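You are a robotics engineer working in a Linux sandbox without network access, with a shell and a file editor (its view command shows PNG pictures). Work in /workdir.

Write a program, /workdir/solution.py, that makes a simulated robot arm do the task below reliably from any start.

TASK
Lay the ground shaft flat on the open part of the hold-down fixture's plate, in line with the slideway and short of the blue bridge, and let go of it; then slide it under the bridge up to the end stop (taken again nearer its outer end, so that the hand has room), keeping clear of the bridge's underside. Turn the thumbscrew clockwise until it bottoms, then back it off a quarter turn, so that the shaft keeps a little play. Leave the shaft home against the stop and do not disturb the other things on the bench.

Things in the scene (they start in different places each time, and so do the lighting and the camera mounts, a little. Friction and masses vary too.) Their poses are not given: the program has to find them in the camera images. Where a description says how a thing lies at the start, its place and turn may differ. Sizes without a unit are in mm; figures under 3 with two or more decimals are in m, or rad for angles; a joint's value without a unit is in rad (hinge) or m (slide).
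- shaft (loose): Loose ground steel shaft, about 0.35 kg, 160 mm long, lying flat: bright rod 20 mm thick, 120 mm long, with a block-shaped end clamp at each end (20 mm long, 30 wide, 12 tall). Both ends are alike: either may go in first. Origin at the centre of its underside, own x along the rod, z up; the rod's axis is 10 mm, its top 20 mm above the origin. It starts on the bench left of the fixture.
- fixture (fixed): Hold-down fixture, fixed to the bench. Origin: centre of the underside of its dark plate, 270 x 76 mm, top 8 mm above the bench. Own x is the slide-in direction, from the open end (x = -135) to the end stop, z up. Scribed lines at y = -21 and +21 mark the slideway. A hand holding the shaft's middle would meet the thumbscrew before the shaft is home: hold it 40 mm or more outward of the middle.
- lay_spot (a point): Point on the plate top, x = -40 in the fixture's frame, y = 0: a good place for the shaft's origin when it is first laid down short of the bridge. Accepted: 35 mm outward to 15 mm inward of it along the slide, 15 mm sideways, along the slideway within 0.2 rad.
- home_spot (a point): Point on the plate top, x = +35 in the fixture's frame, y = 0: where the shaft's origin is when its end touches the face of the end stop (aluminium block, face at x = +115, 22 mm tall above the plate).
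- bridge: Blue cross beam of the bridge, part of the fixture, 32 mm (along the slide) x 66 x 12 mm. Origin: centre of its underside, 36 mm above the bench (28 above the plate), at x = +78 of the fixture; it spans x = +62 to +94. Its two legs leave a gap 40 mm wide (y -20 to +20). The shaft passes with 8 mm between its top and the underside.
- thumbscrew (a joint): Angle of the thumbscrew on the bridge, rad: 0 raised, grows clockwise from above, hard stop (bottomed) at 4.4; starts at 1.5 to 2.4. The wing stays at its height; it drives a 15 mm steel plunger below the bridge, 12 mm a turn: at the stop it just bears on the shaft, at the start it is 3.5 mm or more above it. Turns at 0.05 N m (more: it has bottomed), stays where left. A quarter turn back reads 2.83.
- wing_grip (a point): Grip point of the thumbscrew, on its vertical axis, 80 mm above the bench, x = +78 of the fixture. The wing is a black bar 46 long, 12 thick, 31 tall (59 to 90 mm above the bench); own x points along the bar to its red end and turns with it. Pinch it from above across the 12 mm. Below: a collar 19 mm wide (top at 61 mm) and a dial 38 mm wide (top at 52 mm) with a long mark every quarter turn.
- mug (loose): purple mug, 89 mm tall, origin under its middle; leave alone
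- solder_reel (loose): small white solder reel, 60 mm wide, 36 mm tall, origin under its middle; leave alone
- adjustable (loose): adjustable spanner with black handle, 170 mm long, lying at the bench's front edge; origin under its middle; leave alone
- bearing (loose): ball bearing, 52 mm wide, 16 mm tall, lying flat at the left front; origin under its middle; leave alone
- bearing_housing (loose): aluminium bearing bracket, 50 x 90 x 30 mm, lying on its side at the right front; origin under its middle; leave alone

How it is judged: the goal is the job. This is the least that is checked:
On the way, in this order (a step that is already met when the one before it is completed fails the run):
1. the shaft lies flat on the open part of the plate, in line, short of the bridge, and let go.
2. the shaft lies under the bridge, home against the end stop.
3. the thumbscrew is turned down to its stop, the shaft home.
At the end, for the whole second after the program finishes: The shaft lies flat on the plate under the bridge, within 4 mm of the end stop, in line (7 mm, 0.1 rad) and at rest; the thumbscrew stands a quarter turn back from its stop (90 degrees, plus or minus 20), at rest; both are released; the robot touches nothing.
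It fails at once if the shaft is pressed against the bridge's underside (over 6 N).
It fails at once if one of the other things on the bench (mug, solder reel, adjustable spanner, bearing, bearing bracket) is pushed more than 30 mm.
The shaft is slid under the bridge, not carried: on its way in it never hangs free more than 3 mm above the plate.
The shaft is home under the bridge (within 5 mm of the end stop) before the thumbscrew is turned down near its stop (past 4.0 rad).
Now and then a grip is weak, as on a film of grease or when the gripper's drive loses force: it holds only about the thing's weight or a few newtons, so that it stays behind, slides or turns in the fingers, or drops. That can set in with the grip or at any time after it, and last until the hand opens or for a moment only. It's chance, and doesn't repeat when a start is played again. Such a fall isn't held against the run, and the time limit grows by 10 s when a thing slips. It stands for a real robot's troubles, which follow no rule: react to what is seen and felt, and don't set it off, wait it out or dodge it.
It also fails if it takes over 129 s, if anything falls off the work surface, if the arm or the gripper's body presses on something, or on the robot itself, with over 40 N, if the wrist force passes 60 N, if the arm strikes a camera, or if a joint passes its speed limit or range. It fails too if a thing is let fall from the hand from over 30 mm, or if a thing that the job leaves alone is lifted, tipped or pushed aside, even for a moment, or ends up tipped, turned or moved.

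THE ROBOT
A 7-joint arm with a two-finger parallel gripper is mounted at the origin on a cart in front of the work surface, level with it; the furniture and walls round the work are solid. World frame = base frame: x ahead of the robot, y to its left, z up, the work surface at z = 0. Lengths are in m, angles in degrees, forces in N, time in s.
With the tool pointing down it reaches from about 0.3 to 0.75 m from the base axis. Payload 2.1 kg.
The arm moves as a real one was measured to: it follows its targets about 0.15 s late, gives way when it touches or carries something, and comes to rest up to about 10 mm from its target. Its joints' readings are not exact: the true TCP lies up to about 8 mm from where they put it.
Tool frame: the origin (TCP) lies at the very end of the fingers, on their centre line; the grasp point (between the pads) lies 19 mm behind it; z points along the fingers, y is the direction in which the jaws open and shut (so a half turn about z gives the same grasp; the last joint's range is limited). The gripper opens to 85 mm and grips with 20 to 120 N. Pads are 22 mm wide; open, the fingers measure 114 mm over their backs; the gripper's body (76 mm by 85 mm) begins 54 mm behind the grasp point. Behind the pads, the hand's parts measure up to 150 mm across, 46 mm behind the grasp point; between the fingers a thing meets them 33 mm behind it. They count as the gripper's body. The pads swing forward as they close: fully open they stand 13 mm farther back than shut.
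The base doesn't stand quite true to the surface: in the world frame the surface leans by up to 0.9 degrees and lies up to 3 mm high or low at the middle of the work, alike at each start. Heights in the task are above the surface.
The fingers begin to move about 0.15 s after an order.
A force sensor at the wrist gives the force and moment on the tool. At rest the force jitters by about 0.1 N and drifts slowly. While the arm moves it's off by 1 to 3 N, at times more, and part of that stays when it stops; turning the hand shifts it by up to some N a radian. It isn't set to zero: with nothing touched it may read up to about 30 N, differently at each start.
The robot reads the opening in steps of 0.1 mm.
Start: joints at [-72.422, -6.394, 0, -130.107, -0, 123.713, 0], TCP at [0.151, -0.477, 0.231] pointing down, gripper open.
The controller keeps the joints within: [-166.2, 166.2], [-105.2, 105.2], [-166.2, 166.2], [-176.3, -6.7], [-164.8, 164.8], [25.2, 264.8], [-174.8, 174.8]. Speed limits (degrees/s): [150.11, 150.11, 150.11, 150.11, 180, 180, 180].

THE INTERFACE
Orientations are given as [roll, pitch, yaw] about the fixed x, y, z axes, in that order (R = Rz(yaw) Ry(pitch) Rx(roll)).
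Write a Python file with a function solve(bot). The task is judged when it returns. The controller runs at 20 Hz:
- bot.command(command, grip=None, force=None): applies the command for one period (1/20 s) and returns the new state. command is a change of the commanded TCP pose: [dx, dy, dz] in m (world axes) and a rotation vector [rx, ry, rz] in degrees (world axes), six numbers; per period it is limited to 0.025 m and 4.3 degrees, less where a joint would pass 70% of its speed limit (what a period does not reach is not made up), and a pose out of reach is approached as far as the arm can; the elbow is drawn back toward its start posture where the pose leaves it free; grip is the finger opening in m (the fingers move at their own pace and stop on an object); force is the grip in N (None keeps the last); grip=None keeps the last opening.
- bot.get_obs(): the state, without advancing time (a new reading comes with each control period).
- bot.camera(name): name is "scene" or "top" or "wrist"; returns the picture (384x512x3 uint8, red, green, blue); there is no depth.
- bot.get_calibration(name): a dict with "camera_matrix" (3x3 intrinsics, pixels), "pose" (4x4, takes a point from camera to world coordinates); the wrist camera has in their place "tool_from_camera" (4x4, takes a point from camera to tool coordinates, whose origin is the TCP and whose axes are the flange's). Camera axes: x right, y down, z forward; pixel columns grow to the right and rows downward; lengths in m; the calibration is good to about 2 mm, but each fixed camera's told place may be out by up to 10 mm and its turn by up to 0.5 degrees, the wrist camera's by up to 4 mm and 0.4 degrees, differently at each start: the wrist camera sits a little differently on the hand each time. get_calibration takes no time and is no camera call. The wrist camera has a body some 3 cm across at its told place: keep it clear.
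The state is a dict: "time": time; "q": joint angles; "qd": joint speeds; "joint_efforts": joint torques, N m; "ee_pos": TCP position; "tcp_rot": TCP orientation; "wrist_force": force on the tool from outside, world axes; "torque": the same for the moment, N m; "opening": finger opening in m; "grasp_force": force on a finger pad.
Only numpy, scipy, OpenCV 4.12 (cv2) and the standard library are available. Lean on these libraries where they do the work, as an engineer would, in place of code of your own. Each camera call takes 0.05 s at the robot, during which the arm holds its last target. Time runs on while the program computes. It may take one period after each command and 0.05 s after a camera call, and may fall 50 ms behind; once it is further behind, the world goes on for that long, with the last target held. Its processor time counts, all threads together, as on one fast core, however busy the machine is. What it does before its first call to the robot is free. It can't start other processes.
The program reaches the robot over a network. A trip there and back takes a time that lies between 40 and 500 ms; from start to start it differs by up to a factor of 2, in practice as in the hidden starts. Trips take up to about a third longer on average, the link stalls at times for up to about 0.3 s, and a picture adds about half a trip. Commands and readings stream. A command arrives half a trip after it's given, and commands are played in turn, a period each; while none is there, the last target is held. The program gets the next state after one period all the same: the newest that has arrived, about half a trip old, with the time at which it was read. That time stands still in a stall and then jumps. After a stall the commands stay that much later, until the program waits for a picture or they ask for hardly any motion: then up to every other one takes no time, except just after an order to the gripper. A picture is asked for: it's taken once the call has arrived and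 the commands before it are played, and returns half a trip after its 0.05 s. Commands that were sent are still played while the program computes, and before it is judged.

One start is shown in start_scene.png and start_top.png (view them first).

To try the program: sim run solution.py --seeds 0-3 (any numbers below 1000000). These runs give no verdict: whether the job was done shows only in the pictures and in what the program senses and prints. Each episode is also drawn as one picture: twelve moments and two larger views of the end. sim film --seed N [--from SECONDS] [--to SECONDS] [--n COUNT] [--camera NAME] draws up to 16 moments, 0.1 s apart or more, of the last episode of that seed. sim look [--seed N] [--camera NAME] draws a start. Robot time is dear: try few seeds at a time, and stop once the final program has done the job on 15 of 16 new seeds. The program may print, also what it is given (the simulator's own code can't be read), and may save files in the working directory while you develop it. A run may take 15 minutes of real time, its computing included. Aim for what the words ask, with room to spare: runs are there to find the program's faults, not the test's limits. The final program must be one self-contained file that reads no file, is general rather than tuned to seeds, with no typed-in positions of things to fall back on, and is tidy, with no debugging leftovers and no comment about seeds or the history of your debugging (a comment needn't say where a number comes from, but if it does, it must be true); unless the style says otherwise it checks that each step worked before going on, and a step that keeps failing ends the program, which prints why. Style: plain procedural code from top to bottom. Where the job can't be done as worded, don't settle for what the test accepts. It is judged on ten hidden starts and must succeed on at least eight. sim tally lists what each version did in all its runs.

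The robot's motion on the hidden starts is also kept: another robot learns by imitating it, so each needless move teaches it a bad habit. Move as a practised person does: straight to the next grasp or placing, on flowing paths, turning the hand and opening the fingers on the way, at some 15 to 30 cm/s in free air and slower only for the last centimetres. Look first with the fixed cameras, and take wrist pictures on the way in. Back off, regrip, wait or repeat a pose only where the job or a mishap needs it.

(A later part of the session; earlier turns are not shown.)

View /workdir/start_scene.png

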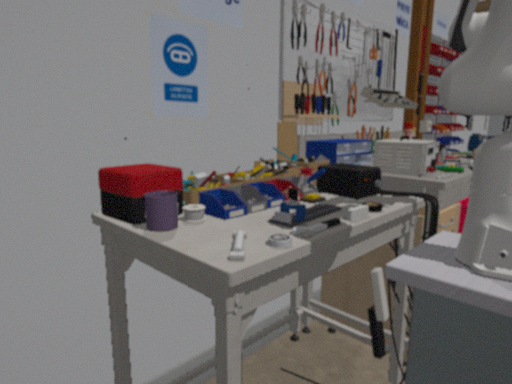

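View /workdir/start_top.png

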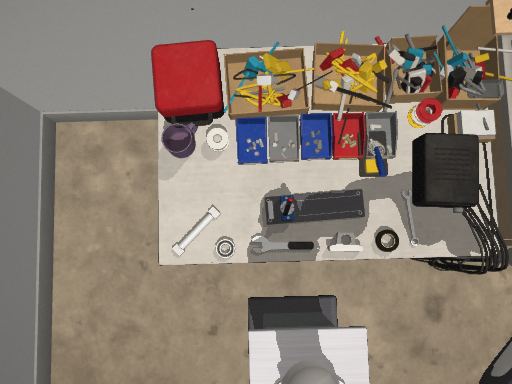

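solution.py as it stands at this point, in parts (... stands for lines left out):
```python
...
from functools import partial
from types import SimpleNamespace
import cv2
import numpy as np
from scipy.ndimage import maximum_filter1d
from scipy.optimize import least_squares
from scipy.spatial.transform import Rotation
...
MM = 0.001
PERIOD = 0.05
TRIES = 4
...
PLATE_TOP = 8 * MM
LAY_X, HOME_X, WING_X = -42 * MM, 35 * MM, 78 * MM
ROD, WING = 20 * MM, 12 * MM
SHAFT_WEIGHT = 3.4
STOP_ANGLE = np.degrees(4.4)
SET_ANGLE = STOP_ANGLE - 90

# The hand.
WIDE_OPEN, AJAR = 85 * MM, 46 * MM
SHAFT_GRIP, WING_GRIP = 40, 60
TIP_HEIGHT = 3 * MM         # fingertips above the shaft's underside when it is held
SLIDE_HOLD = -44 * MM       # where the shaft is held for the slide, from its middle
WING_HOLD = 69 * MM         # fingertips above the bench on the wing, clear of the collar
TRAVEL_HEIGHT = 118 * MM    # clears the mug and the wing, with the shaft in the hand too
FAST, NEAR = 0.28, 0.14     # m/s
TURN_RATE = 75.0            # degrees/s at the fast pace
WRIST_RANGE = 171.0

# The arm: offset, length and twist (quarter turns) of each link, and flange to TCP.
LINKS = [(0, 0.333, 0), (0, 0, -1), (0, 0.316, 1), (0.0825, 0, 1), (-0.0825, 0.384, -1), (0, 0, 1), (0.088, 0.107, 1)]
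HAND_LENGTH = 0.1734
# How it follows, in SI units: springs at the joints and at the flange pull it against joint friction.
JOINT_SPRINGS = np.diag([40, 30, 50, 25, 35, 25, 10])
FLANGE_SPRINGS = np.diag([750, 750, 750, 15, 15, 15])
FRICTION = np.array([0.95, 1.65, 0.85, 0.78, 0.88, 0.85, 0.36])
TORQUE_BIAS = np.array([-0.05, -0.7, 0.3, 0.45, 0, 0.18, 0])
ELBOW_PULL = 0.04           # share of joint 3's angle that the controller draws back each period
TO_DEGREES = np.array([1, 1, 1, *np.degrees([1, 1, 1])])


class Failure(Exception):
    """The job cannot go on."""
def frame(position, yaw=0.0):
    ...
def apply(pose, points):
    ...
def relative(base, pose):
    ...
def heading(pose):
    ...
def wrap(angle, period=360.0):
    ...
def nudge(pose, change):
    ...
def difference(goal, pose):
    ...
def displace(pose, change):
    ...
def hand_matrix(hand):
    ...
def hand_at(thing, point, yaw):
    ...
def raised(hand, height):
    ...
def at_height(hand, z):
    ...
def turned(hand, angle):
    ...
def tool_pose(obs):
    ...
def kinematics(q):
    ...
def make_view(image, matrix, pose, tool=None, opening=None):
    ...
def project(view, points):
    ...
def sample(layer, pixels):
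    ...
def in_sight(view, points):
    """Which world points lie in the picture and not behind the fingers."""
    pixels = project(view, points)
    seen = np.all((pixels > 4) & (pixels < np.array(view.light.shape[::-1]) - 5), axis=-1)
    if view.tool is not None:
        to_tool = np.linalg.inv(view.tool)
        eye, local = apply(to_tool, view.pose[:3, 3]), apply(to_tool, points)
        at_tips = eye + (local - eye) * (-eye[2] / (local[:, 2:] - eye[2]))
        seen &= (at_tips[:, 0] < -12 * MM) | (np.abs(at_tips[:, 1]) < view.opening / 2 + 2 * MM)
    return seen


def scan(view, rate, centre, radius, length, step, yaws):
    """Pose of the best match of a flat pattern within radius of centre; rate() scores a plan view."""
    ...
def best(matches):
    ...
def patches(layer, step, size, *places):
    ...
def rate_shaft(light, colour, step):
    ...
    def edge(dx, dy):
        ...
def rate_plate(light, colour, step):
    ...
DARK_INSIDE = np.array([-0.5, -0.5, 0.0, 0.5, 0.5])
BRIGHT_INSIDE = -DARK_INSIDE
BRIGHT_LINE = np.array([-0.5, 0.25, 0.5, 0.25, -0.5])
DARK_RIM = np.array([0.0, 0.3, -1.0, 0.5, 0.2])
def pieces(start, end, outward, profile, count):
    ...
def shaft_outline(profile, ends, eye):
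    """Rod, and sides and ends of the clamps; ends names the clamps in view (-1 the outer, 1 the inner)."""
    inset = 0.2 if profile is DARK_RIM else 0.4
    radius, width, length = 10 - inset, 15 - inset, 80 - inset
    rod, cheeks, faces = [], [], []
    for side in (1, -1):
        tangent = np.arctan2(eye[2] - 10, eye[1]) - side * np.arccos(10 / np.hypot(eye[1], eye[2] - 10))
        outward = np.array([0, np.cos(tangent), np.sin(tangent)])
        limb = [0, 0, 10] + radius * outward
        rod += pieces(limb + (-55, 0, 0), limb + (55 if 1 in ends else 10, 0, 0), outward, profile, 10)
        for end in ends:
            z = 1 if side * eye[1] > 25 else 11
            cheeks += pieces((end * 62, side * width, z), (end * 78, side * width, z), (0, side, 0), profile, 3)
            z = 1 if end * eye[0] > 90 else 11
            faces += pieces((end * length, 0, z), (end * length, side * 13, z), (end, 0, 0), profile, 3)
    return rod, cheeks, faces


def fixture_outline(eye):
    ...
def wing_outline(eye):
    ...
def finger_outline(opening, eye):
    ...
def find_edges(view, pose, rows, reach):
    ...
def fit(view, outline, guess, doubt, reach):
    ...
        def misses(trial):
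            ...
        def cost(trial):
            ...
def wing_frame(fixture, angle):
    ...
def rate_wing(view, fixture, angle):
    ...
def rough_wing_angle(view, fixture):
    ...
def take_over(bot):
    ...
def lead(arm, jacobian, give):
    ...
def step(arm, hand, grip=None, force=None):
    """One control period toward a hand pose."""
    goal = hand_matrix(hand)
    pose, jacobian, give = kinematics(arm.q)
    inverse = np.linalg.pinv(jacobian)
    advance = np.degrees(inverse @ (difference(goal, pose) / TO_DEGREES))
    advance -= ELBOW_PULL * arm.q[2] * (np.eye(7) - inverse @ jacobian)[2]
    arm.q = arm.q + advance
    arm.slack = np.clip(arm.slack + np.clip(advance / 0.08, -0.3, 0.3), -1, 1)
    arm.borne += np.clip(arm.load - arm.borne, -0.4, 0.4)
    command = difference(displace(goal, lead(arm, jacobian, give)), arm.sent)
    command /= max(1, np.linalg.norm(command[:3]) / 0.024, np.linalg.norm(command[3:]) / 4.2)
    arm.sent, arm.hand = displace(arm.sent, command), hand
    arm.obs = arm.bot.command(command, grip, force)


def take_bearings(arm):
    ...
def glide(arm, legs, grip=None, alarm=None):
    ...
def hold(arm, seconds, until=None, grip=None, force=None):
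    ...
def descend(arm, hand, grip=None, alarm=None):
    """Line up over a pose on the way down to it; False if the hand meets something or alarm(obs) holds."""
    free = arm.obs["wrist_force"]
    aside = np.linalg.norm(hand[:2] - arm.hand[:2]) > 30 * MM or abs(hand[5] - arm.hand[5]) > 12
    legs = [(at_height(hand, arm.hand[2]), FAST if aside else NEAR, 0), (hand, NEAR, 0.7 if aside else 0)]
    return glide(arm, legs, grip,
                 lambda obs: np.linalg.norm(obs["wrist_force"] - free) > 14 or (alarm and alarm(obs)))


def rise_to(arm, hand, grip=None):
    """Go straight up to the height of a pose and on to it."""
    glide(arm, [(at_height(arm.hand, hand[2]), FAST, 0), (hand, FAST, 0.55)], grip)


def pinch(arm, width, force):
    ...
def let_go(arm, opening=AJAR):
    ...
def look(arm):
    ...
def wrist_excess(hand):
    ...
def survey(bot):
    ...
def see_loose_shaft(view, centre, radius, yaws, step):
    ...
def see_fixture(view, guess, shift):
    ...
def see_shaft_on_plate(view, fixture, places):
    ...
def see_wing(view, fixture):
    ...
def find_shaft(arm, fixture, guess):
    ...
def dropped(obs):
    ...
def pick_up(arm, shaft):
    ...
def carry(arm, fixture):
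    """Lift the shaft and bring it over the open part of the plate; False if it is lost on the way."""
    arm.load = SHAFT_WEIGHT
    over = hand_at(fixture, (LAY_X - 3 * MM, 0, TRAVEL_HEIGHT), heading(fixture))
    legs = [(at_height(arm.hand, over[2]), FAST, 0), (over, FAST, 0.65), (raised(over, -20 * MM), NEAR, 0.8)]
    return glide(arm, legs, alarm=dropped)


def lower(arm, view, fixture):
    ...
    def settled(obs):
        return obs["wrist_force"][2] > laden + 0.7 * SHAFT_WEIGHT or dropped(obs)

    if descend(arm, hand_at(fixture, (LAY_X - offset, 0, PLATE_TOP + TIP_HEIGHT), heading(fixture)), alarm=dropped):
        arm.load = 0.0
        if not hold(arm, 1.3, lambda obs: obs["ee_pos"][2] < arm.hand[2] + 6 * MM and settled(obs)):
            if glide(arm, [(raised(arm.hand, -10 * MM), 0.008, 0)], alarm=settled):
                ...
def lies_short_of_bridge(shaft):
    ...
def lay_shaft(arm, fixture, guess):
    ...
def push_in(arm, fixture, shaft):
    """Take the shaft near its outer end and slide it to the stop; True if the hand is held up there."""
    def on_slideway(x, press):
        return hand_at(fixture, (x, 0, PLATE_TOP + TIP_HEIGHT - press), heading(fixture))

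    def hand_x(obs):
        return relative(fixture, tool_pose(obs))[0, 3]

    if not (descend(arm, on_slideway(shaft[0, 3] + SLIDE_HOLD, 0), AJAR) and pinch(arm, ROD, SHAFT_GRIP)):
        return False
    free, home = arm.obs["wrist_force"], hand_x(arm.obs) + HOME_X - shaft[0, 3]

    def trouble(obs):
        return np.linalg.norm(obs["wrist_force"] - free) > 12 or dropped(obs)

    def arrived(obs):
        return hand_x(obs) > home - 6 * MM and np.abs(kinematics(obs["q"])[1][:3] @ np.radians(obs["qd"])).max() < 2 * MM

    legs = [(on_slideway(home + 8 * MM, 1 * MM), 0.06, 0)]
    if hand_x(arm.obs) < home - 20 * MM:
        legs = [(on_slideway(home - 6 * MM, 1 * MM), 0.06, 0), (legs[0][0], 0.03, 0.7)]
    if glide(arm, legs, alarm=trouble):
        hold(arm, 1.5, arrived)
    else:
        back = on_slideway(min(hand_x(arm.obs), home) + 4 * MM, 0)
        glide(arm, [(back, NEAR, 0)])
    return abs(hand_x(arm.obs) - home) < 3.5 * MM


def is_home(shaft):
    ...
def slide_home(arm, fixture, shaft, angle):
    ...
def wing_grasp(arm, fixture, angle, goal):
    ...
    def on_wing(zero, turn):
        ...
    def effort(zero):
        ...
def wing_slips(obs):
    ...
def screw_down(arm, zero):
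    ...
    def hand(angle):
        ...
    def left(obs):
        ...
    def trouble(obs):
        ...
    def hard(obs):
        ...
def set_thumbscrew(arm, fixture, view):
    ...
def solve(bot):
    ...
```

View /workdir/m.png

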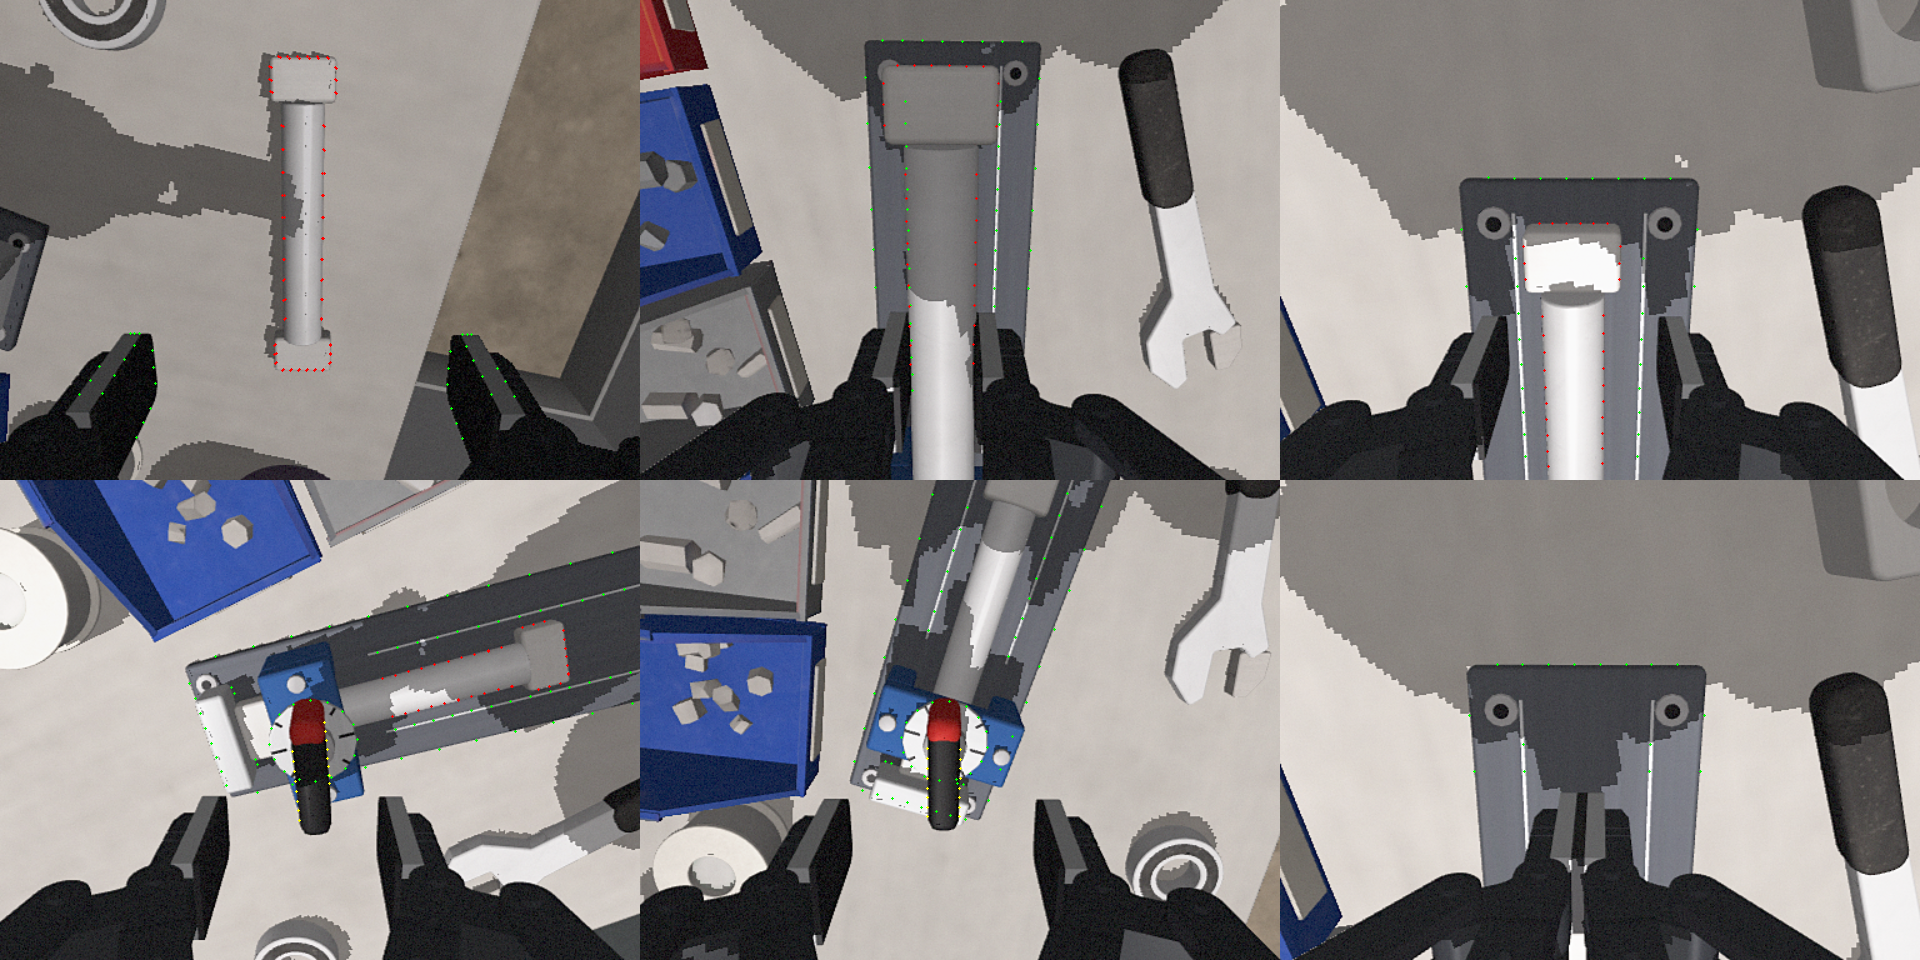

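```bash
cd /workdir; cat > armsim.py <<'E'
import numpy as np
import solution as S
from solution import frame,difference,displace,TO_DEGREES,LINKS
MS=[4.97,.647,3.228,3.587,1.226,1.667,.735+1.3]
COM=np.array([[.004,.002,-.05],[-.003,-.029,.003],[.0275,.039,-.0665],[-.053,.104,.027],[-.012,.041,-.038],[.06,-.014,-.01],[0,0,.03]])
IN=[.02,.02,.03,.025,.025,.005,.008]
KQ=np.diag([40,30,50,25,35,25,10.]);KX=np.diag([750]*3+[15.]*3);DQ=np.diag([4,6,5,5,3,2,1.]);DX=np.diag([37]*3+[2.]*3)
def mats(q,arm=.1):
    T=np.eye(4);A=[];O=[];M=np.eye(7)*arm
    for i,((a,d,tw),t) in enumerate(zip(LINKS,q)):
        c,s=1-abs(tw),tw;T=T@[[1,0,0,a],[0,c,-s,0],[0,s,c,0],[0,0,0,1]]@frame((0,0,d),t);A.append(T[:3,2]);O.append(T[:3,3])
        p=T[:3,:3]@COM[i]+T[:3,3];Jv=np.zeros((3,7));Jw=np.zeros((3,7));Jv[:,:i+1]=np.cross(A,p-O).T;Jw[:,:i+1]=np.array(A).T
        M+=MS[i]*Jv.T@Jv+IN[i]*Jw.T@Jw
    J=np.hstack([np.cross(A,T[:3,3]-O),A]).T
    return M,KQ+J.T@KX@J,DQ+J.T@DX@J,J
class Arm:
    def __init__(s,q,f=(1,1.7,.85,.8,.9,.88,.37),b=(-.05,-.7,.3,.45,0,.18,0),arm=.1,tau=.03):
        s.q=np.radians(q);s.v=np.zeros(7);s.qc=s.q.copy();s.qf=s.q.copy();s.f=np.array(f);s.b=np.array(b);s.load=0;s.fr=np.zeros(7);s.arm=arm;s.tau=tau
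    def go(s,P):
        for it in range(2):
            T,J,_=S.kinematics(np.degrees(s.qc));Ji=np.linalg.pinv(J);s.qc=s.qc+Ji@(difference(P,T)/TO_DEGREES)-(it==0)*.039*s.qc[2]*(np.eye(7)-Ji@J)[2]
        M,K,D,J=mats(np.degrees(s.q),s.arm);h=.01;A=np.linalg.inv(M+h*D+h*h*K*.5)*h
        for i in range(5):
            s.qf+=(s.qc-s.qf)*h/(s.tau+h)
            t=K@(s.qf-s.q)-(D+h*K*.5)@s.v-s.b-J[2]*s.load;v=s.v+A@(t+s.fr)
            for it in range(12):
                for j in range(7):
                    n=min(max(s.fr[j]-v[j]/A[j,j],-s.f[j]),s.f[j]);v+=A[:,j]*(n-s.fr[j]);s.fr[j]=n
            s.v=v;s.q=s.q+h*v
        return S.kinematics(np.degrees(s.q))[0]
if __name__=='__main__':
    import pickle
    np.set_printoptions(precision=1,suppress=True,linewidth=200)
    log=pickle.load(open('data/p2.pkl','rb'))
    for kw in ({},dict(arm=.3),dict(tau=.08),dict(f=(1,1.4,.85,.8,.9,.88,.37)),dict(f=(1,1.7,.85,1.1,.9,.88,.37))):
        a=Arm([-72.422,-6.394,0,-130.107,0,123.713,0],**kw);E=[];R=[]
        for P,o,e in log:
            T=a.go(P)
            if e:E.append(difference(S.tool_pose(o),T)*[1e3,1e3,1e3,1,1,1]);R.append(difference(S.tool_pose(o),P)*[1e3,1e3,1e3,1,1,1])
        print(kw,np.mean(E,0),np.std(E,0),np.std(R,0))
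    for t,ks in (('42177',(76,118)),('40873',(79,120))):
        L=pickle.load(open(f'data/r{t}.pkl','rb'))[0];a=Arm([-72.422,-6.394,0,-130.107,0,123.713,0])
        for k,l in enumerate(L[:122]):
            T=a.go(l[1])
            if k>=96 and k%4==0:print(k,difference(T,S.hand_matrix(l[0]))*[1e3,1e3,1e3,1,1,1],l[3])
E
python3 armsim.py
```

```bash
cd /workdir; python3 rep.py 42177 >/dev/null; cp m.png m2.png
```

View /workdir/m2.png

```text
{} [ 0.4 -0.2 -0.3  0.   0.   0.1] [0.5 0.5 0.3 0.1 0.  0.1] [3.2 2.6 1.8 0.8 1.  0.6]
{'arm': 0.3} [ 0.5 -0.3 -0.3  0.  -0.   0.1] [0.6 0.6 0.3 0.2 0.2 0.3] [3.2 2.6 1.8 0.8 1.  0.6]
{'tau': 0.08} [ 0.4 -0.2 -0.3  0.   0.   0.1] [0.7 0.6 0.6 0.1 0.1 0. ] [3.2 2.6 1.8 0.8 1.  0.6]
{'f': (1, 1.4, 0.85, 0.8, 0.9, 0.88, 0.37)} [ 0.3 -0.2 -0.2  0.  -0.   0.1] [0.2 0.5 0.3 0.1 0.  0.1] [3.2 2.6 1.8 0.8 1.  0.6]
{'f': (1, 1.7, 0.85, 1.1, 0.9, 0.88, 0.37)} [ 0.4 -0.2 -0.3  0.  -0.   0.1] [0.9 0.6 0.4 0.1 0.1 0.1] [3.2 2.6 1.8 0.8 1.  0.6]
96 [-2.5 -1.5  7.5 -0.1  0.2 -0. ] [ 1.   1.  -1.   0.6 -1.   1.   1. ]
100 [-1.8 -0.8  0.9  0.1  0.2 -0.1] [ 1.   1.  -1.   1.  -0.5  1.   0.6]
104 [-0.4  0.7 -1.5  0.2  0.2 -0.1] [ 1.   0.6 -1.   0.9  0.7  1.  -0.6]
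108 [-0.   0.9 -1.2  0.2  0.1 -0.1] [ 1.  -0.3 -1.   0.6  1.   1.  -1. ]
112 [ 0.2  0.5 -1.2  0.1  0.1 -0. ] [ 1.  -1.  -1.   0.4  1.   1.  -1. ]
116 [ 0.7  0.7 -0.3  0.1 -0.  -0. ] [ 1.  -1.  -1.   0.1  1.   1.  -1. ]
120 [ 0.6  0.6 -0.3  0.1  0.  -0. ] [ 1.  -1.  -1.  -0.1  1.   1.  -1. ]
96 [-2.5 -1.8  9.  -0.1  0.2 -0. ] [ 1.   1.  -1.  -0.4 -1.   1.   1. ]
100 [-2.8 -1.9  5.3 -0.   0.2 -0. ] [ 1.   1.  -1.   0.8 -1.   1.   1. ]
104 [-1.4 -0.  -0.5  0.2  0.2 -0.1] [ 1.   1.  -1.   1.   0.1  1.   0. ]
108 [-0.3  0.9 -1.2  0.3  0.2 -0.1] [ 1.   0.3 -1.   0.8  1.   1.  -1. ]
112 [-0.1  0.8 -1.2  0.2  0.2 -0.1] [ 1.  -0.6 -1.   0.5  1.   1.  -1. ]
116 [ 0.3  0.5 -0.9  0.1  0.  -0. ] [ 1.  -1.  -1.   0.3  1.   1.  -1. ]
120 [ 0.5  0.7 -0.2  0.1 -0.  -0. ] [ 1.  -1.  -1.   0.1  1.   1.  -1. ]
```

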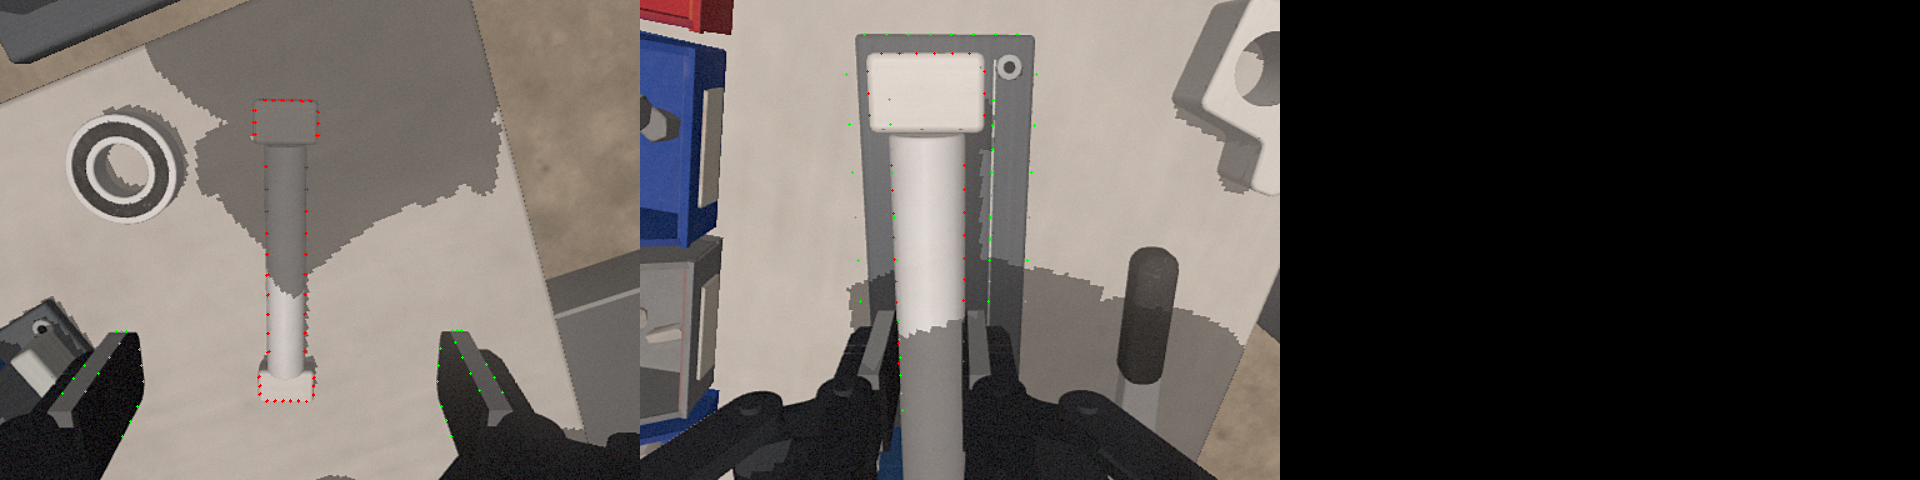

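```bash
cd /workdir; cat > fit2.py <<'E'
import os;os.environ['OMP_NUM_THREADS']='1'
import pickle,numpy as np,solution as S
from armsim import *
from multiprocessing import Pool
np.set_printoptions(precision=2,suppress=True,linewidth=200)
U=np.array([1e3,1e3,1e3,3,3,3])
seqs=[[(P,0,o if e else None) for P,o,e in pickle.load(open('data/p2.pkl','rb'))]]
for t,extra in (('42177',{111:120,235:240}),('40873',{112:120,268:276,408:416})):
    L,F,I=pickle.load(open(f'data/r{t}.pkl','rb'));sq=[];pk={i[2]:i[1][2] for i in I if len(i[1])>2 and i[1][2] is not None}
    for k,l in enumerate(L[:570]):
        ld=3.4*(124<k<(400 if t=='42177' else 215))
        if k in pk: sq+=[(L[k-1][1],ld,None)]*5+[(L[k-1][1],ld,l[2] if 0 else dict(T=pk[k]))]
        sq.append((l[1],ld,L[extra[k]][2] if k in extra else None))
    seqs.append(sq)
def ev(p):
    r=[]
    for sq in seqs:
        a=Arm([-72.422,-6.394,0,-130.107,0,123.713,0],f=p[:7],b=p[7:14],tau=p[14])
        for P,ld,o in sq:
            a.load=ld;T=a.go(P)
            if o: r.append(difference(o['T'] if 'T' in o else S.tool_pose(o),T)*U*(1 if sq is seqs[0] else 1.5))
    return np.array(r).ravel()
p=np.array([1,1.4,.85,.8,.9,.88,.37,-.05,-.7,.3,.45,0,.18,0,.02]);p0=p.copy()
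with Pool(4) as P:
    for it in range(3):
        d=np.r_[[.08]*6,.03,[.08]*6,.03,.015];R=P.map(ev,[p]+[p+np.diag(d)[i] for i in range(15)]);J=(np.array(R[1:])-R[0]).T/d
        print(p,R[0].reshape(-1,6).std(0))
        p=p+np.linalg.lstsq(np.vstack([J,np.diag(.3/d)]),np.r_[-R[0],(p0-p)*.3/d],rcond=None)[0];p[14]=max(p[14],0)
print(p);print(ev(p).reshape(-1,6)[46:]/1.5)
E
time python3 fit2.py
```

```bash
cd /workdir; cat > t6.py <<'E'
import pickle
from solution import *
import solution as S
np.set_printoptions(precision=3,suppress=True,linewidth=200)
# residuals of fixture fits with free focal scale / radial distortion; shaft edge residuals per group
for t in ('40873','42177'):
  L,F,I=pickle.load(open(f'data/r{t}.pkl','rb'))
  for i,name,args,guess,doubt,reach,P,q in F:
    if i<2 or q<.75 or name[0]=='w':continue
    v=make_view(I[i][0],*I[i][1]);g=getattr(S,name)(*args,relative(P,v.pose)[:3,3]/MM);rows=np.vstack(g);lab=np.repeat(range(len(g)),[len(x) for x in g])
    m=in_sight(v,apply(P,rows[:,:3]));rows=rows[m];lab=lab[m];f,n,w=find_edges(v,P,rows,3);c=v.matrix[:2,2]
    def r(x):
        p=(project(v,apply(nudge(P,x[:6]),rows[:,:3]))-c)/411;p=p*(1+x[6]*(p**2).sum(1,keepdims=True))*411+c
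        return np.r_[w*np.sum((f-p)*n,1),x[:6]*[.05,.05,.05,.5,.5,.1],x[6]]
    if name[0]=='f':
        s=least_squares(r,np.zeros(7),loss='soft_l1',f_scale=.3);print(t,i,'k1',s.x,np.median(abs(r(np.zeros(7)))),np.median(abs(s.fun)))
    elif len(args[1])==2:
        e=r(np.zeros(7))[:-7]
        for k in range(3):print(t,i,k,e[lab==k].round(1))
E
python3 t6.py
```

```text
[ 1.    1.4   0.85  0.8   0.9   0.88  0.37 -0.05 -0.7   0.3   0.45  0.    0.18  0.    0.02] [0.41 0.74 0.58 0.38 0.28 0.32]
[ 0.93  1.45  0.67  0.71  0.9   0.86  0.38  0.01 -0.82  0.28  0.48 -0.01  0.19  0.02  0.06] [0.42 0.69 0.49 0.33 0.25 0.22]
[ 0.88  1.44  0.68  0.71  0.9   0.86  0.38  0.   -0.82  0.29  0.48 -0.01  0.19  0.03  0.06] [0.4  0.69 0.48 0.34 0.25 0.24]
[ 0.91  1.44  0.69  0.71  0.9   0.86  0.38  0.01 -0.82  0.28  0.48 -0.01  0.19  0.02  0.05]
[[ 0.29 -0.54  0.27 -0.16 -0.14  0.17]
 [ 0.03 -0.43 -0.46 -0.25  0.21  0.03]
 [-0.56  0.31 -1.84 -0.35  0.38 -0.46]
 [ 0.76  0.33 -1.01 -0.02 -0.23 -0.21]
 [ 0.71 -0.34 -0.29  0.22 -0.22  0.14]
 [ 0.4  -0.96  0.24 -0.56 -0.35  0.17]
 [ 0.27  0.48  0.56 -0.31 -0.45  0.17]
 [ 0.25  0.98 -0.    0.77 -0.02 -0.77]
 [-0.6   1.29 -0.03  0.74  0.09 -0.37]
 [-0.6   1.12  0.31  0.36  0.41  0.06]
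 [-0.54  0.54  0.53  0.06  0.52  0.13]
 [-0.54  0.4  -0.    0.25  0.41  0.15]]

real	1m39.805s
user	5m42.009s
sys	0m0.216s
```

```text
40873 2 0 [0.8 0.  0.3 0.3 0.5 0.  0.  0.3 0.5 0.8 0.  0.  0.3 0.  0.  0.  0.3 0.5 0.5 0.7]
40873 2 1 [0.2 0.5 0.5 0.5 0.2 0.2 0.5 0.5 0.5 0.5 0.5 0.3]
40873 2 2 [0.3 0.3 0.3 0.3 0.  0.2 0.3 0.3 0.3 0.  0.7 0.5]
40873 3 k1 [-1.032 -0.113  0.084 -0.294  0.674 -0.065 -0.088] 0.24999999999998695 0.14331605314681406
40873 4 k1 [ 0.146  0.065  1.597  0.147 -1.021  0.037 -0.023] 0.0 0.04629546320773123
40873 5 k1 [ 0.047  0.006 -0.182 -0.394  0.118 -0.012  0.01 ] 0.2500000000000013 0.17903375037727604
40873 6 k1 [ 0.154  0.065 -0.401  0.023 -0.088 -0.002  0.021] 0.24999999999997832 0.1567885698455295
40873 7 k1 [-0.408 -0.082  2.085  0.036 -0.248 -0.015 -0.181] 0.0 0.07920353852680503
42177 2 0 [ 0.8  0.5  0.2  0.2  0.  -0.2  0.5  0.2  0.   0.5  0.2  1.   0.8  0.8  0.8  0.2  0.2  0.   0.  -0.2]
42177 2 1 [0.2 0.2 0.  0.5 0.8 0.8 0.  0.  0.5 0.8 0.8 0. ]
42177 2 2 [ 0.5  0.5  0.5  0.3  0.3  0.5  0.8 -0.   0.   0.3  0.2  0. ]
42177 3 k1 [-1.218 -0.376 -0.496 -2.315  0.272 -0.05  -0.102] 0.034521023432413714 0.21095598327721152
```

```bash
cd /workdir; python3 - <<'E'
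s=open('solution.py').read()
s=s.replace("FRICTION = np.array([0.95, 1.65, 0.85, 0.78, 0.88, 0.85, 0.36])","FRICTION = np.array([0.9, 1.4, 0.7, 0.7, 0.88, 0.85, 0.37])").replace("[-0.05, -0.7, 0.3, 0.45, 0, 0.18, 0]","[0, -0.8, 0.28, 0.48, 0, 0.19, 0]")
open('solution.py','w').write(s)
E
cat > tune.py <<'E'
import os;os.environ['OMP_NUM_THREADS']='1'
import numpy as np,solution as S,armsim
from solution import *
from multiprocessing import Pool
np.set_printoptions(precision=1,suppress=True,linewidth=200)
class Bot:
    def __init__(s,rng):
        s.a=armsim.Arm([-72.422,-6.394,0,-130.107,0,123.713,0],f=np.array([.91,1.44,.69,.71,.9,.86,.38])*rng.uniform(.9,1.1,7),b=(0,-.82,.28,.48,0,.19,0),tau=.05);s.P=s.T=kinematics(np.degrees(s.a.q))[0];s.tr=[]
    def get_obs(s): return dict(q=np.degrees(s.a.q),qd=np.degrees(s.a.v),ee_pos=s.T[:3,3],tcp_rot=Rotation.from_matrix(s.T[:3,:3]).as_euler('xyz',degrees=True),wrist_force=np.zeros(3))
    def get_calibration(s,n):return dict(camera_matrix=0,tool_from_camera=0)
    def command(s,c,g=None,f=None): s.P=displace(s.P,c);s.T=s.a.go(s.P);s.tr.append(s.T);return s.get_obs()
def mkstep(gain,damp,null):
  def step(arm,hand,grip=None,force=None):
    goal=hand_matrix(hand);pose,J,give=kinematics(arm.q);inv=np.linalg.pinv(J)
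    task=np.degrees(inv@(difference(goal,pose)/TO_DEGREES));want=np.degrees(inv@(difference(goal,hand_matrix(arm.hand))/TO_DEGREES))
    nul=-ELBOW_PULL*arm.q[2]*(np.eye(7)-inv@J)[2];adv=task+nul;arm.q=arm.q+adv
    arm.slack=np.clip(arm.slack+np.clip((want+nul*null)/gain,-.3,.3),-1,1)
    arm.borne+=np.clip(arm.load-arm.borne,-.4,.4);L=lead(arm,J,give)
    if damp:
        M,K,D,_=armsim.mats(arm.q);L=L+give@((D-damp*K)@np.radians(want)/.05)
    c=difference(displace(goal,L),arm.sent);c/=max(1,np.linalg.norm(c[:3])/.024,np.linalg.norm(c[3:])/4.2)
    arm.sent,arm.hand=displace(arm.sent,c),hand;arm.obs=arm.bot.command(c)
  return step
def run(a):
    seed,(gain,damp,null,slow)=a;S.step=mkstep(gain,damp,null)
    r=np.random.default_rng(seed);b=Bot(r);arm=take_over(b);E=[];D=[]
    def lk():
        hold(arm,.35)
        for i in range(3):b.T=b.a.go(b.P)
        arm.obs=b.get_obs();take_bearings(arm)
    def dn(h):
        n=len(b.tr)
        if slow and arm.hand[2]-h[2]>.025:glide(arm,[(at_height(h,arm.hand[2]),NEAR,0),(raised(h,.012),.18,0),(h,slow,.6)])
        else: descend(arm,h)
        hold(arm,.4);E.append(difference(b.T,hand_matrix(h))*[1e3,1e3,1e3,1,1,1]);p=np.array([T[:3,3] for T in b.tr[n:]])-h[:3]
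        D.append((np.hypot(*p[p[:,2]<.02,:2].T).max(initial=0)*1e3,p[:,2].min()*1e3,len(p)*.05))
    sh=np.array([r.uniform(.4,.56),r.uniform(.2,.36),.118,0,0,r.uniform(-45,135)]);F=frame((r.uniform(.43,.53),r.uniform(-.1,.1),.003),r.uniform(76,102));fy=heading(F)
    j=lambda m:np.r_[r.uniform(-m,m,2)*1e-3,0,0,0,r.uniform(-1,1)]
    glide(arm,[(sh,FAST,0)]);lk();dn(at_height(sh+j(15),.01))
    b.a.load=3.4;arm.load=3.4;over=hand_at(F,(-.045,0,.118),fy);glide(arm,[(at_height(arm.hand,.12),FAST,0),(over+j(4),FAST,.65),(raised(over,-.02)+j(1),NEAR,.8)]);lk()
    dn(hand_at(F,(-.042,0,.011),fy));b.a.load=arm.load=0;hold(arm,.8)
    glide(arm,[(hand_at(F,(-.086,0,.023),fy),NEAR,0)]);lk();dn(hand_at(F,(-.086,0,.011),fy)+j(1))
    n=len(b.tr);glide(arm,[(hand_at(F,(-.01,0,.011),fy),.06,0)]);hold(arm,.4)
    p=np.array([apply(relative(F,T),[.124,0,0]) for T in b.tr[n+12:]]);sl=(abs(p[:,1]).max()*1e3,abs(p[:,2]-.011).max()*1e3)
    w=hand_at(F,(.078,0,.118),fy+r.uniform(45,70));rise_to(arm,w);lk();dn(at_height(w+j(2),.072))
    return np.array(E),np.array(D),sl
if __name__=='__main__':
  with Pool(4) as P:
    for cfg in [(.08,0,1,0),(.08,0,1,.03),(.25,0,1,.03),(.08,.1,1,0),(.08,.1,1,.03),(.25,.1,1,.03),(.03,.1,1,.03)]:
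        E,D,sl=map(np.array,zip(*P.map(run,[(i,cfg) for i in range(12)])))
        print(cfg,'slide',sl.mean(0),sl.max(0))
        for k in range(4):print('   mean',E[:,k,:3].mean(0),'rms',np.sqrt((E[:,k]**2).mean(0)),'path',D[:,k].mean(0))
E
time python3 tune.py
```

```text
(0.08, 0, 1, 0) slide [1.3 0.9] [3.  1.7]
   mean [-0.1  0.5 -0.7] rms [0.5 0.7 0.8 0.2 0.1 0.1] path [ 3.6 -1.   1.8]
   mean [ 0.8 -0.6 -0.8] rms [0.9 0.6 1.  0.1 0.1 0.1] path [ 3.9 -1.3  1.6]
   mean [ 0.4 -0.4 -0.6] rms [0.6 0.6 0.7 0.1 0.1 0.1] path [ 2.2 -1.1  0.9]
   mean [-0.9 -0.  -3.2] rms [1.  0.3 3.3 0.1 0.1 0.1] path [ 3.1 -3.5  1.1]
(0.08, 0, 1, 0.03) slide [1.3 0.9] [2.5 1.5]
   mean [-0.5 -0.   0. ] rms [0.6 0.3 0.4 0.1 0.1 0.1] path [4.  0.  1.8]
   mean [-0.1 -0.5  0.2] rms [0.3 0.6 0.5 0.1 0.  0.1] path [4.6 0.1 1.6]
   mean [ 0.4 -0.4 -0.6] rms [0.6 0.6 0.8 0.1 0.1 0.1] path [ 2.1 -1.1  0.9]
   mean [-0.7 -0.  -0.2] rms [0.9 0.3 0.3 0.1 0.1 0.1] path [ 3.  -0.2  1.4]
(0.25, 0, 1, 0.03) slide [1.4 1.7] [2.2 2.5]
   mean [-0.7 -0.1 -0. ] rms [0.9 0.5 0.4 0.1 0.1 0. ] path [ 3.9 -0.   1.8]
   mean [-1.  -0.1  0.3] rms [1.1 0.3 0.6 0.1 0.1 0.1] path [4.5 0.3 1.6]
   mean [ 0.2 -0.4 -0.7] rms [0.5 0.5 1.  0.1 0.1 0.1] path [ 2.3 -1.1  0.9]
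   mean [-0.7 -0.3 -0.3] rms [0.9 0.3 0.3 0.1 0.1 0.1] path [ 3.2 -0.3  1.4]
(0.08, 0.1, 1, 0) slide [1.2 0.7] [2.3 1.4]
   mean [-0.2  0.7 -0.8] rms [0.5 0.8 0.9 0.2 0.1 0.1] path [ 1.5 -1.1  1.8]
   mean [ 0.8 -0.6 -1. ] rms [0.9 0.7 1.1 0.1 0.1 0.1] path [ 1.6 -1.4  1.6]
   mean [ 0.4 -0.3 -0.7] rms [0.6 0.5 0.9 0.1 0.1 0.1] path [ 1.8 -1.1  0.9]
   mean [-0.3  0.2 -3.4] rms [0.4 0.4 3.4 0.1 0.1 0.1] path [ 1.2 -3.5  1.1]
(0.08, 0.1, 1, 0.03) slide [1.2 0.7] [2.2 1.4]
   mean [-0.3  0.2  0.1] rms [0.4 0.4 0.5 0.1 0.1 0. ] path [1.8 0.1 1.8]
   mean [ 0.1 -0.6  0.1] rms [0.3 0.6 0.5 0.1 0.  0. ] path [2.  0.1 1.6]
   mean [ 0.4 -0.4 -0.7] rms [0.6 0.5 0.9 0.1 0.1 0.1] path [ 1.8 -1.1  0.9]
   mean [-0.2  0.1 -0.2] rms [0.4 0.3 0.3 0.1 0.1 0.1] path [ 1.3 -0.2  1.4]
(0.25, 0.1, 1, 0.03) slide [1.3 1.6] [2.2 2.4]
   mean [-0.7 -0.   0.1] rms [0.9 0.6 0.4 0.1 0.1 0. ] path [1.9 0.1 1.8]
   mean [-1.1 -0.1  0.3] rms [1.2 0.3 0.6 0.1 0.1 0.1] path [2.3 0.3 1.6]
   mean [ 0.2 -0.4 -0.7] rms [0.5 0.5 0.9 0.1 0.1 0.1] path [ 2.  -1.1  0.9]
   mean [-0.2 -0.2 -0.2] rms [0.4 0.3 0.3 0.1 0.1 0.1] path [ 1.4 -0.3  1.4]
(0.03, 0.1, 1, 0.03) slide [1.1 0.5] [1.8 1.7]
   mean [-0.3  0.1  0.2] rms [0.4 0.4 0.4 0.1 0.1 0. ] path [1.7 0.2 1.8]
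   mean [ 0.1 -0.6  0.2] rms [0.3 0.7 0.5 0.1 0.  0.1] path [2.  0.2 1.6]
   mean [ 0.3 -0.5 -0.7] rms [0.5 0.6 0.8 0.1 0.1 0.1] path [ 1.8 -1.1  0.9]
   mean [-0.2  0.1 -0.1] rms [0.4 0.3 0.4 0.1 0.1 0.1] path [ 1.3 -0.1  1.4]

real	0m28.773s
user	1m43.067s
sys	0m0.137s
```

```bash
cd /workdir; python3 - <<'E'
s=open('solution.py').read()
def r(a,b):
    global s
    assert a in s,a
    s=s.replace(a,b)
r("FAST, NEAR = 0.28, 0.14     # m/s","FAST, NEAR, SLOW = 0.28, 0.18, 0.03     # m/s")
r('''    legs = [(at_height(hand, arm.hand[2]), FAST if aside else NEAR, 0), (hand, NEAR, 0.7 if aside else 0)]
''','''    legs = [(at_height(hand, arm.hand[2]), FAST if aside else NEAR, 0),
            (at_height(hand, min(arm.hand[2], hand[2] + 12 * MM)), NEAR, 0.7 if aside else 0),
            (hand, SLOW, 0.6 if arm.hand[2] > hand[2] + 20 * MM else 0)]
''')
r("advance / 0.08","advance / 0.05")
r('''behind the fingers."""''','''behind the fingers or the shaft they hold."""''')
r('''< view.opening / 2 + 2 * MM)
''','''< view.opening / 2 + 2 * MM)
        if view.opening < ROD + 3 * MM:
            on_shaft = np.hypot(local[:, 1], local[:, 2] + 7 * MM) < 25 * MM
            half_width = np.where(np.abs(at_tips[:, 0] + 70 * MM) < 14 * MM, 17 * MM, 12 * MM)
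            seen &= on_shaft | (np.abs(at_tips[:, 1]) > half_width) | (at_tips[:, 0] < -84 * MM)
''')
r("(over, FAST, 0.65), (raised(over, -20 * MM), NEAR, 0.8)]","(over, FAST, 0.65), (raised(over, -45 * MM), NEAR, 0.8)]")
r("[(at_height(arm.hand, over[2]), FAST, 0), (over","[(at_height(arm.hand, over[2]), LIFT, 0), (over")
r("[(at_height(arm.hand, hand[2]), FAST, 0), (hand, FAST, 0.55)]","[(at_height(arm.hand, hand[2]), LIFT, 0), (hand, FAST, 0.55)]")
r("FAST, NEAR, SLOW = 0.28, 0.18, 0.03     # m/s","FAST, LIFT, NEAR, SLOW = 0.28, 0.22, 0.18, 0.03     # m/s")
r("WING_HOLD = 69","WING_HOLD = 71")
r("inset = 0.2 if profile is DARK_RIM else 0.4","inset = 0.0 if profile is DARK_RIM else 0.4")
r("-10 * MM), 0.008, 0)","-15 * MM), 0.008, 0)")
r("(legs[0][0], 0.03, 0.7)","(legs[0][0], SLOW, 0.7)")
r("TIP_HEIGHT = 3 *","TIP_HEIGHT = 4 *")
open('solution.py','w').write(s)
E
cat solution.py wrap.py > dev.py; cat > go.sh <<'E'
#!/bin/bash
sim run ${2:-dev.py} --seeds $1 | tee out.txt | grep -v 'drawn'
E
chmod +x go.sh; ./go.sh 3-5; for t in $(grep -oP 'tag \K\d+' out.txt); do echo == $t; python3 rep.py $t; cp m.png m_$t.png; done
```

```text
seed 3: ran (40.82 s, 0.68 s of it while the program computed)
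  peaks (forces smoothed over 0.04 s; joint_speed as a share of its limit): {'wrist_N': 8.31, 'joint_speed': 0.49}
  printed:
    touch: tip over plate mm 3.367036014564439 1.0 4.826640316182866
    done: the shaft is home and the thumbscrew stands 89 degrees back from its stop
    tag 88559
seed 4: ran (39.73 s, 0.65 s of it while the program computed)
  peaks (forces smoothed over 0.04 s; joint_speed as a share of its limit): {'wrist_N': 12.44, 'joint_speed': 0.4}
  printed:
    touch: tip over plate mm 3.1733658590815104 1.0 4.672960346664304
    done: the shaft is home and the thumbscrew stands 90 degrees back from its stop
    tag 72139
seed 5: ran (40.39 s, 0.48 s of it while the program computed)
  peaks (forces smoothed over 0.04 s; joint_speed as a share of its limit): {'wrist_N': 6.46, 'joint_speed': 0.53}
  printed:
    touch: tip over plate mm 3.7749165514281895 1.0 4.18015226239369
    done: the shaft is home and the thumbscrew stands 89 degrees back from its stop
    tag 29751
3 run
== 88559
0 0 fixture q=0.94 [515.7  21.2   0.1] [ 0.   0.  82.7] moved [-4.4  1.5  0.1]
0 0 fixture q=0.72 [515.5  20.5   0.1] [ -0.   -0.  -97.2] moved [ 5.1 -1.6  0.1]
1 81 finger_ q=1.00 [ 0.3 -1.1 -4.2] [0. 0. 0.] moved [ 0.3 -1.1 -4.2]
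2 81 shaft_o q=0.45 [459.3 368.1   3.1] [-0.  -0.1  4. ] moved [ 1.  -0.1  3. ]
2 81 shaft_o q=0.87 [457.  367.9   2.8] [ 0.  -2.2  3.7] moved [-1.3 -0.1  2.6]
3 188 fixture q=1.00 [521.2  26.9   2.1] [-0.1 -0.  82.1] moved [-3.1  2.3 -0.6]
3 188 shaft_o q=1.00 [518.7 -17.3  69.8] [-0.2 -0.1 82.6] moved [-2.3 -0.   2.2]
4 255 fixture q=1.00 [520.8  27.4   3. ] [-0.1 -0.1 82.1] moved [0.5 0.4 0.9]
4 255 shaft_o q=1.00 [514.6 -16.3  11.9] [-0.1 -0.  82.2] moved [-2.2  0.1  1. ]
5 397 fixture q=0.74 [520.6  28.2   3.1] [-0.3 -0.2 82. ] moved [0.8 0.4 0.1]
5 397 shaft_o q=1.00 [525.5  62.   11.5] [-0.3 -0.1 81.8] moved [ 9.1 -0.2  0.3]
5 397 shaft_o q=1.00 [525.4  62.   11.5] [-0.3 -0.1 81.9] moved [-10.8  -0.1   0.3]
5 397 wing_ou q=1.00 [531.1 105.    3.3] [  0.3  -0.2 -35.2] moved [-0.  -0.6 -0. ]
6 569 fixture q=0.87 [520.2  27.7   2.7] [-0.6 -0.4 81.9] moved [-0.5  0.3 -0.4]
6 569 wing_ou q=1.00 [531.  104.9   3.2] [  0.7   0.2 -81. ] moved [-0.  -0.2 -0. ]
7 624 fixture q=1.00 [521.6  27.7   2. ] [-0.3 -0.2 81.8] moved [-0.3 -1.  -1.1]
grip 121 7.5 err(tool) [-0.7  1.2 -1.2 -0.1 -0.1 -0.1] dF [ 0.3 -1.1 -1.4] op 18.4
free 122 7.5 err(tool) [-0.7  0.8 -0.6 -0.  -0.  -0.1] dF [-3.4  3.7  6.3] op 35.2
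grip 124 7.6 err(tool) [-0.8  1.  -0.8 -0.1 -0.1 -0.1] dF [ 0.4 -1.  -1.7] op 18.4
free 235 13.7 err(tool) [-0.7 -0.8  0.  -0.   0.1 -0.1] dF [ 0.3 -0.1 -2.7] op 19.0
grip 284 16.8 err(tool) [ 0.2  0.1 -0.6 -0.1 -0.1 -0. ] dF [ 0.4 -0.2 -0.9] op 18.4
free 350 20.0 err(tool) [-4.  -0.6 -1.2  0.  -0.4 -0. ] dF [-0.3 -1.5 -1. ] op 18.9
grip 434 24.8 err(tool) [ 0.8 -1.  -0.3 -0.1  0.  -0. ] dF [ 3.3  0.2 -6.3] op 10.8
free 545 30.4 err(tool) [ 0.3 -1.  -0.7 -0.2  0.1  0.5] dF [ 2.4  0.1 -4.5] op 10.8
== 72139
0 0 fixture q=0.91 [483.4 -36.6  -0. ] [ 0.  -0.  78.9] moved [-3.4 -1.8 -0. ]
0 0 fixture q=0.73 [483.6 -35.5  -0. ] [  -0.     0.  -101.2] moved [ 2.3  1.7 -0. ]
1 72 finger_ q=1.00 [-0.1 -1.   0.8] [-0.   0.  -0.2] moved [-0.1 -1.   0.8]
2 72 shaft_o q=1.00 [503.5 220.5   3.6] [ 0.  -1.7 46. ] moved [-3.1  0.2  3.6]
2 72 shaft_o q=0.66 [503.3 221.3   3.2] [ 0.  -0.9 45.9] moved [-2.6  0.8  3.3]
3 172 fixture q=1.00 [499.3 -43.1   2.6] [ 0.  -0.1 78.9] moved [-3.2 -4.  -0.9]
3 172 shaft_o q=1.00 [488.1 -83.4  70.2] [-0.4  0.1 78.9] moved [ 0.2 -0.   0.6]
4 252 fixture q=1.00 [498.8 -42.    2.8] [-0.  -0.2 79.1] moved [1.  0.7 0.1]
4 252 shaft_o q=1.00 [491.6 -82.2  11.1] [-0.  -0.1 78.9] moved [ 1.2 -0.6  0.5]
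5 381 fixture q=0.90 [498.5 -41.8   2.8] [-0.6 -0.1 78.9] moved [ 0.1  0.3 -0. ]
5 381 shaft_o q=1.00 [505.2  -8.1  10.8] [-0.6 -0.1 78.6] moved [ 9.3 -0.2 -0.1]
5 381 shaft_o q=1.00 [505.2  -8.1  10.8] [-0.6 -0.1 78.5] moved [-10.6  -0.2  -0. ]
5 381 wing_ou q=1.00 [513.5  34.8   2.9] [  0.5  -0.4 -52. ] moved [ 0.  0. -0.]
6 548 fixture q=0.87 [498.  -41.7   2.4] [-0.7  0.1 78.8] moved [-0.   0.4 -0.4]
6 548 wing_ou q=1.00 [513.   34.8   2.3] [  0.6  -0.3 -83.6] moved [-0.  -0.2  0. ]
7 603 fixture q=1.00 [499.1 -41.8   1.7] [-0.6 -0.1 78.9] moved [ 0.1 -0.7 -1.1]
grip 113 7.2 err(tool) [-0.4 -0.1 -1.2  0.   0.1 -0.1] dF [ 0.4 -0.1 -0.8] op 18.4
free 231 13.5 err(tool) [-0.2 -0.4 -0.1  0.  -0.  -0. ] dF [ 0.  -0.1 -1.2] op 18.9
grip 282 16.5 err(tool) [-0.8  0.1 -0.5 -0.  -0.1 -0. ] dF [ 0.4 -0.3 -0.6] op 18.4
free 337 19.3 err(tool) [-4.8 -0.4 -1.8 -0.  -0.2 -0. ] dF [-1.  -3.1 -1. ] op 19.7
grip 417 23.8 err(tool) [ 0.1 -0.8  0.  -0.  -0.1 -0.1] dF [ 3.6 -0.2 -6.7] op 10.8
free 525 29.2 err(tool) [ 0.3 -0.4 -0.4 -0.3  0.1  0.4] dF [ 3.3 -0.2 -5.5] op 10.8
== 29751
0 0 fixture q=0.93 [513.6  47.3   0. ] [ 0.  -0.  82.1] moved [-3.6  1.4  0. ]
0 0 fixture q=0.74 [513.6  48.9   0. ] [ -0.   -0.  -97.7] moved [ 2.  -1.5  0. ]
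1 78 finger_ q=1.00 [-2.2 -1.8 -1. ] [0.  0.  0.2] moved [-2.2 -1.8 -1. ]
2 78 shaft_o q=1.00 [499.6 302.3   4.5] [ -0.    1.  149.2] moved [ 2.6 -0.5  4.5]
2 78 shaft_o q=0.63 [499.6 301.4   3.7] [ -0.    0.6 149.1] moved [2.1 0.3 3.6]
3 188 fixture q=1.00 [522.   46.4   3. ] [-0.  -0.1 81.9] moved [ 0.9 -2.9 -1.5]
3 188 shaft_o q=1.00 [513.1  -1.7  69.9] [-0.4 -0.8 82. ] moved [-1.9  0.  -0.2]
4 255 fixture q=1.00 [521.  47.   3.] [-0.  -0.2 82.1] moved [0.5 1.  0. ]
4 255 shaft_o q=1.00 [516.1   7.9  11.2] [-0.  -0.2 81.9] moved [ 2.6 -0.5  0.3]
5 388 fixture q=0.84 [520.8  46.8   3.2] [-0.6 -0.1 81.8] moved [-0.2  0.3  0.2]
5 388 shaft_o q=0.87 [525.4  80.5  11.2] [-0.6 -0.1 81.5] moved [9.  0.1 0. ]
5 388 shaft_o q=0.87 [525.5  80.6  11.3] [-0.6 -0.1 81.5] moved [-10.9   0.    0. ]
5 388 wing_ou q=1.00 [531.7 123.9   3.3] [  0.4  -0.4 -39.7] moved [-0.  -0.2 -0. ]
6 560 fixture q=0.85 [520.2  47.3   2.6] [-0.7 -0.2 81.7] moved [ 0.3  0.6 -0.6]
6 560 wing_ou q=1.00 [531.2 124.4   2.9] [  0.7   0.  -81.1] moved [-0.  -0.2 -0. ]
7 615 fixture q=1.00 [521.2  47.    1.6] [-0.6 -0.1 82. ] moved [ 0.2 -0.4 -1.5]
grip 122 7.5 err(tool) [-0.5  1.7 -0.8 -0.1  0.  -0.1] dF [-0.  -0.1 -0.4] op 18.4
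free 233 13.6 err(tool) [ 0.8 -0.6 -0.5  0.   0.2 -0.1] dF [-0.4  0.2 -1. ] op 18.4
grip 286 16.8 err(tool) [ 1.2  0.1 -1.  -0.1  0.1 -0.3] dF [ 0.8 -0.  -1.8] op 18.4
free 341 19.5 err(tool) [-4.8 -0.7 -2.4  0.   0.2 -0. ] dF [-1.  -4.9  1. ] op 18.4
grip 424 24.2 err(tool) [ 1.7 -0.1 -0.8 -0.1  0.4  0. ] dF [ 2.5  0.4 -5.8] op 10.8
free 537 29.8 err(tool) [ 1.7 -0.4 -1.  -0.3  0.6  0.5] dF [-2.7 -1.1  2.7] op 10.8
```

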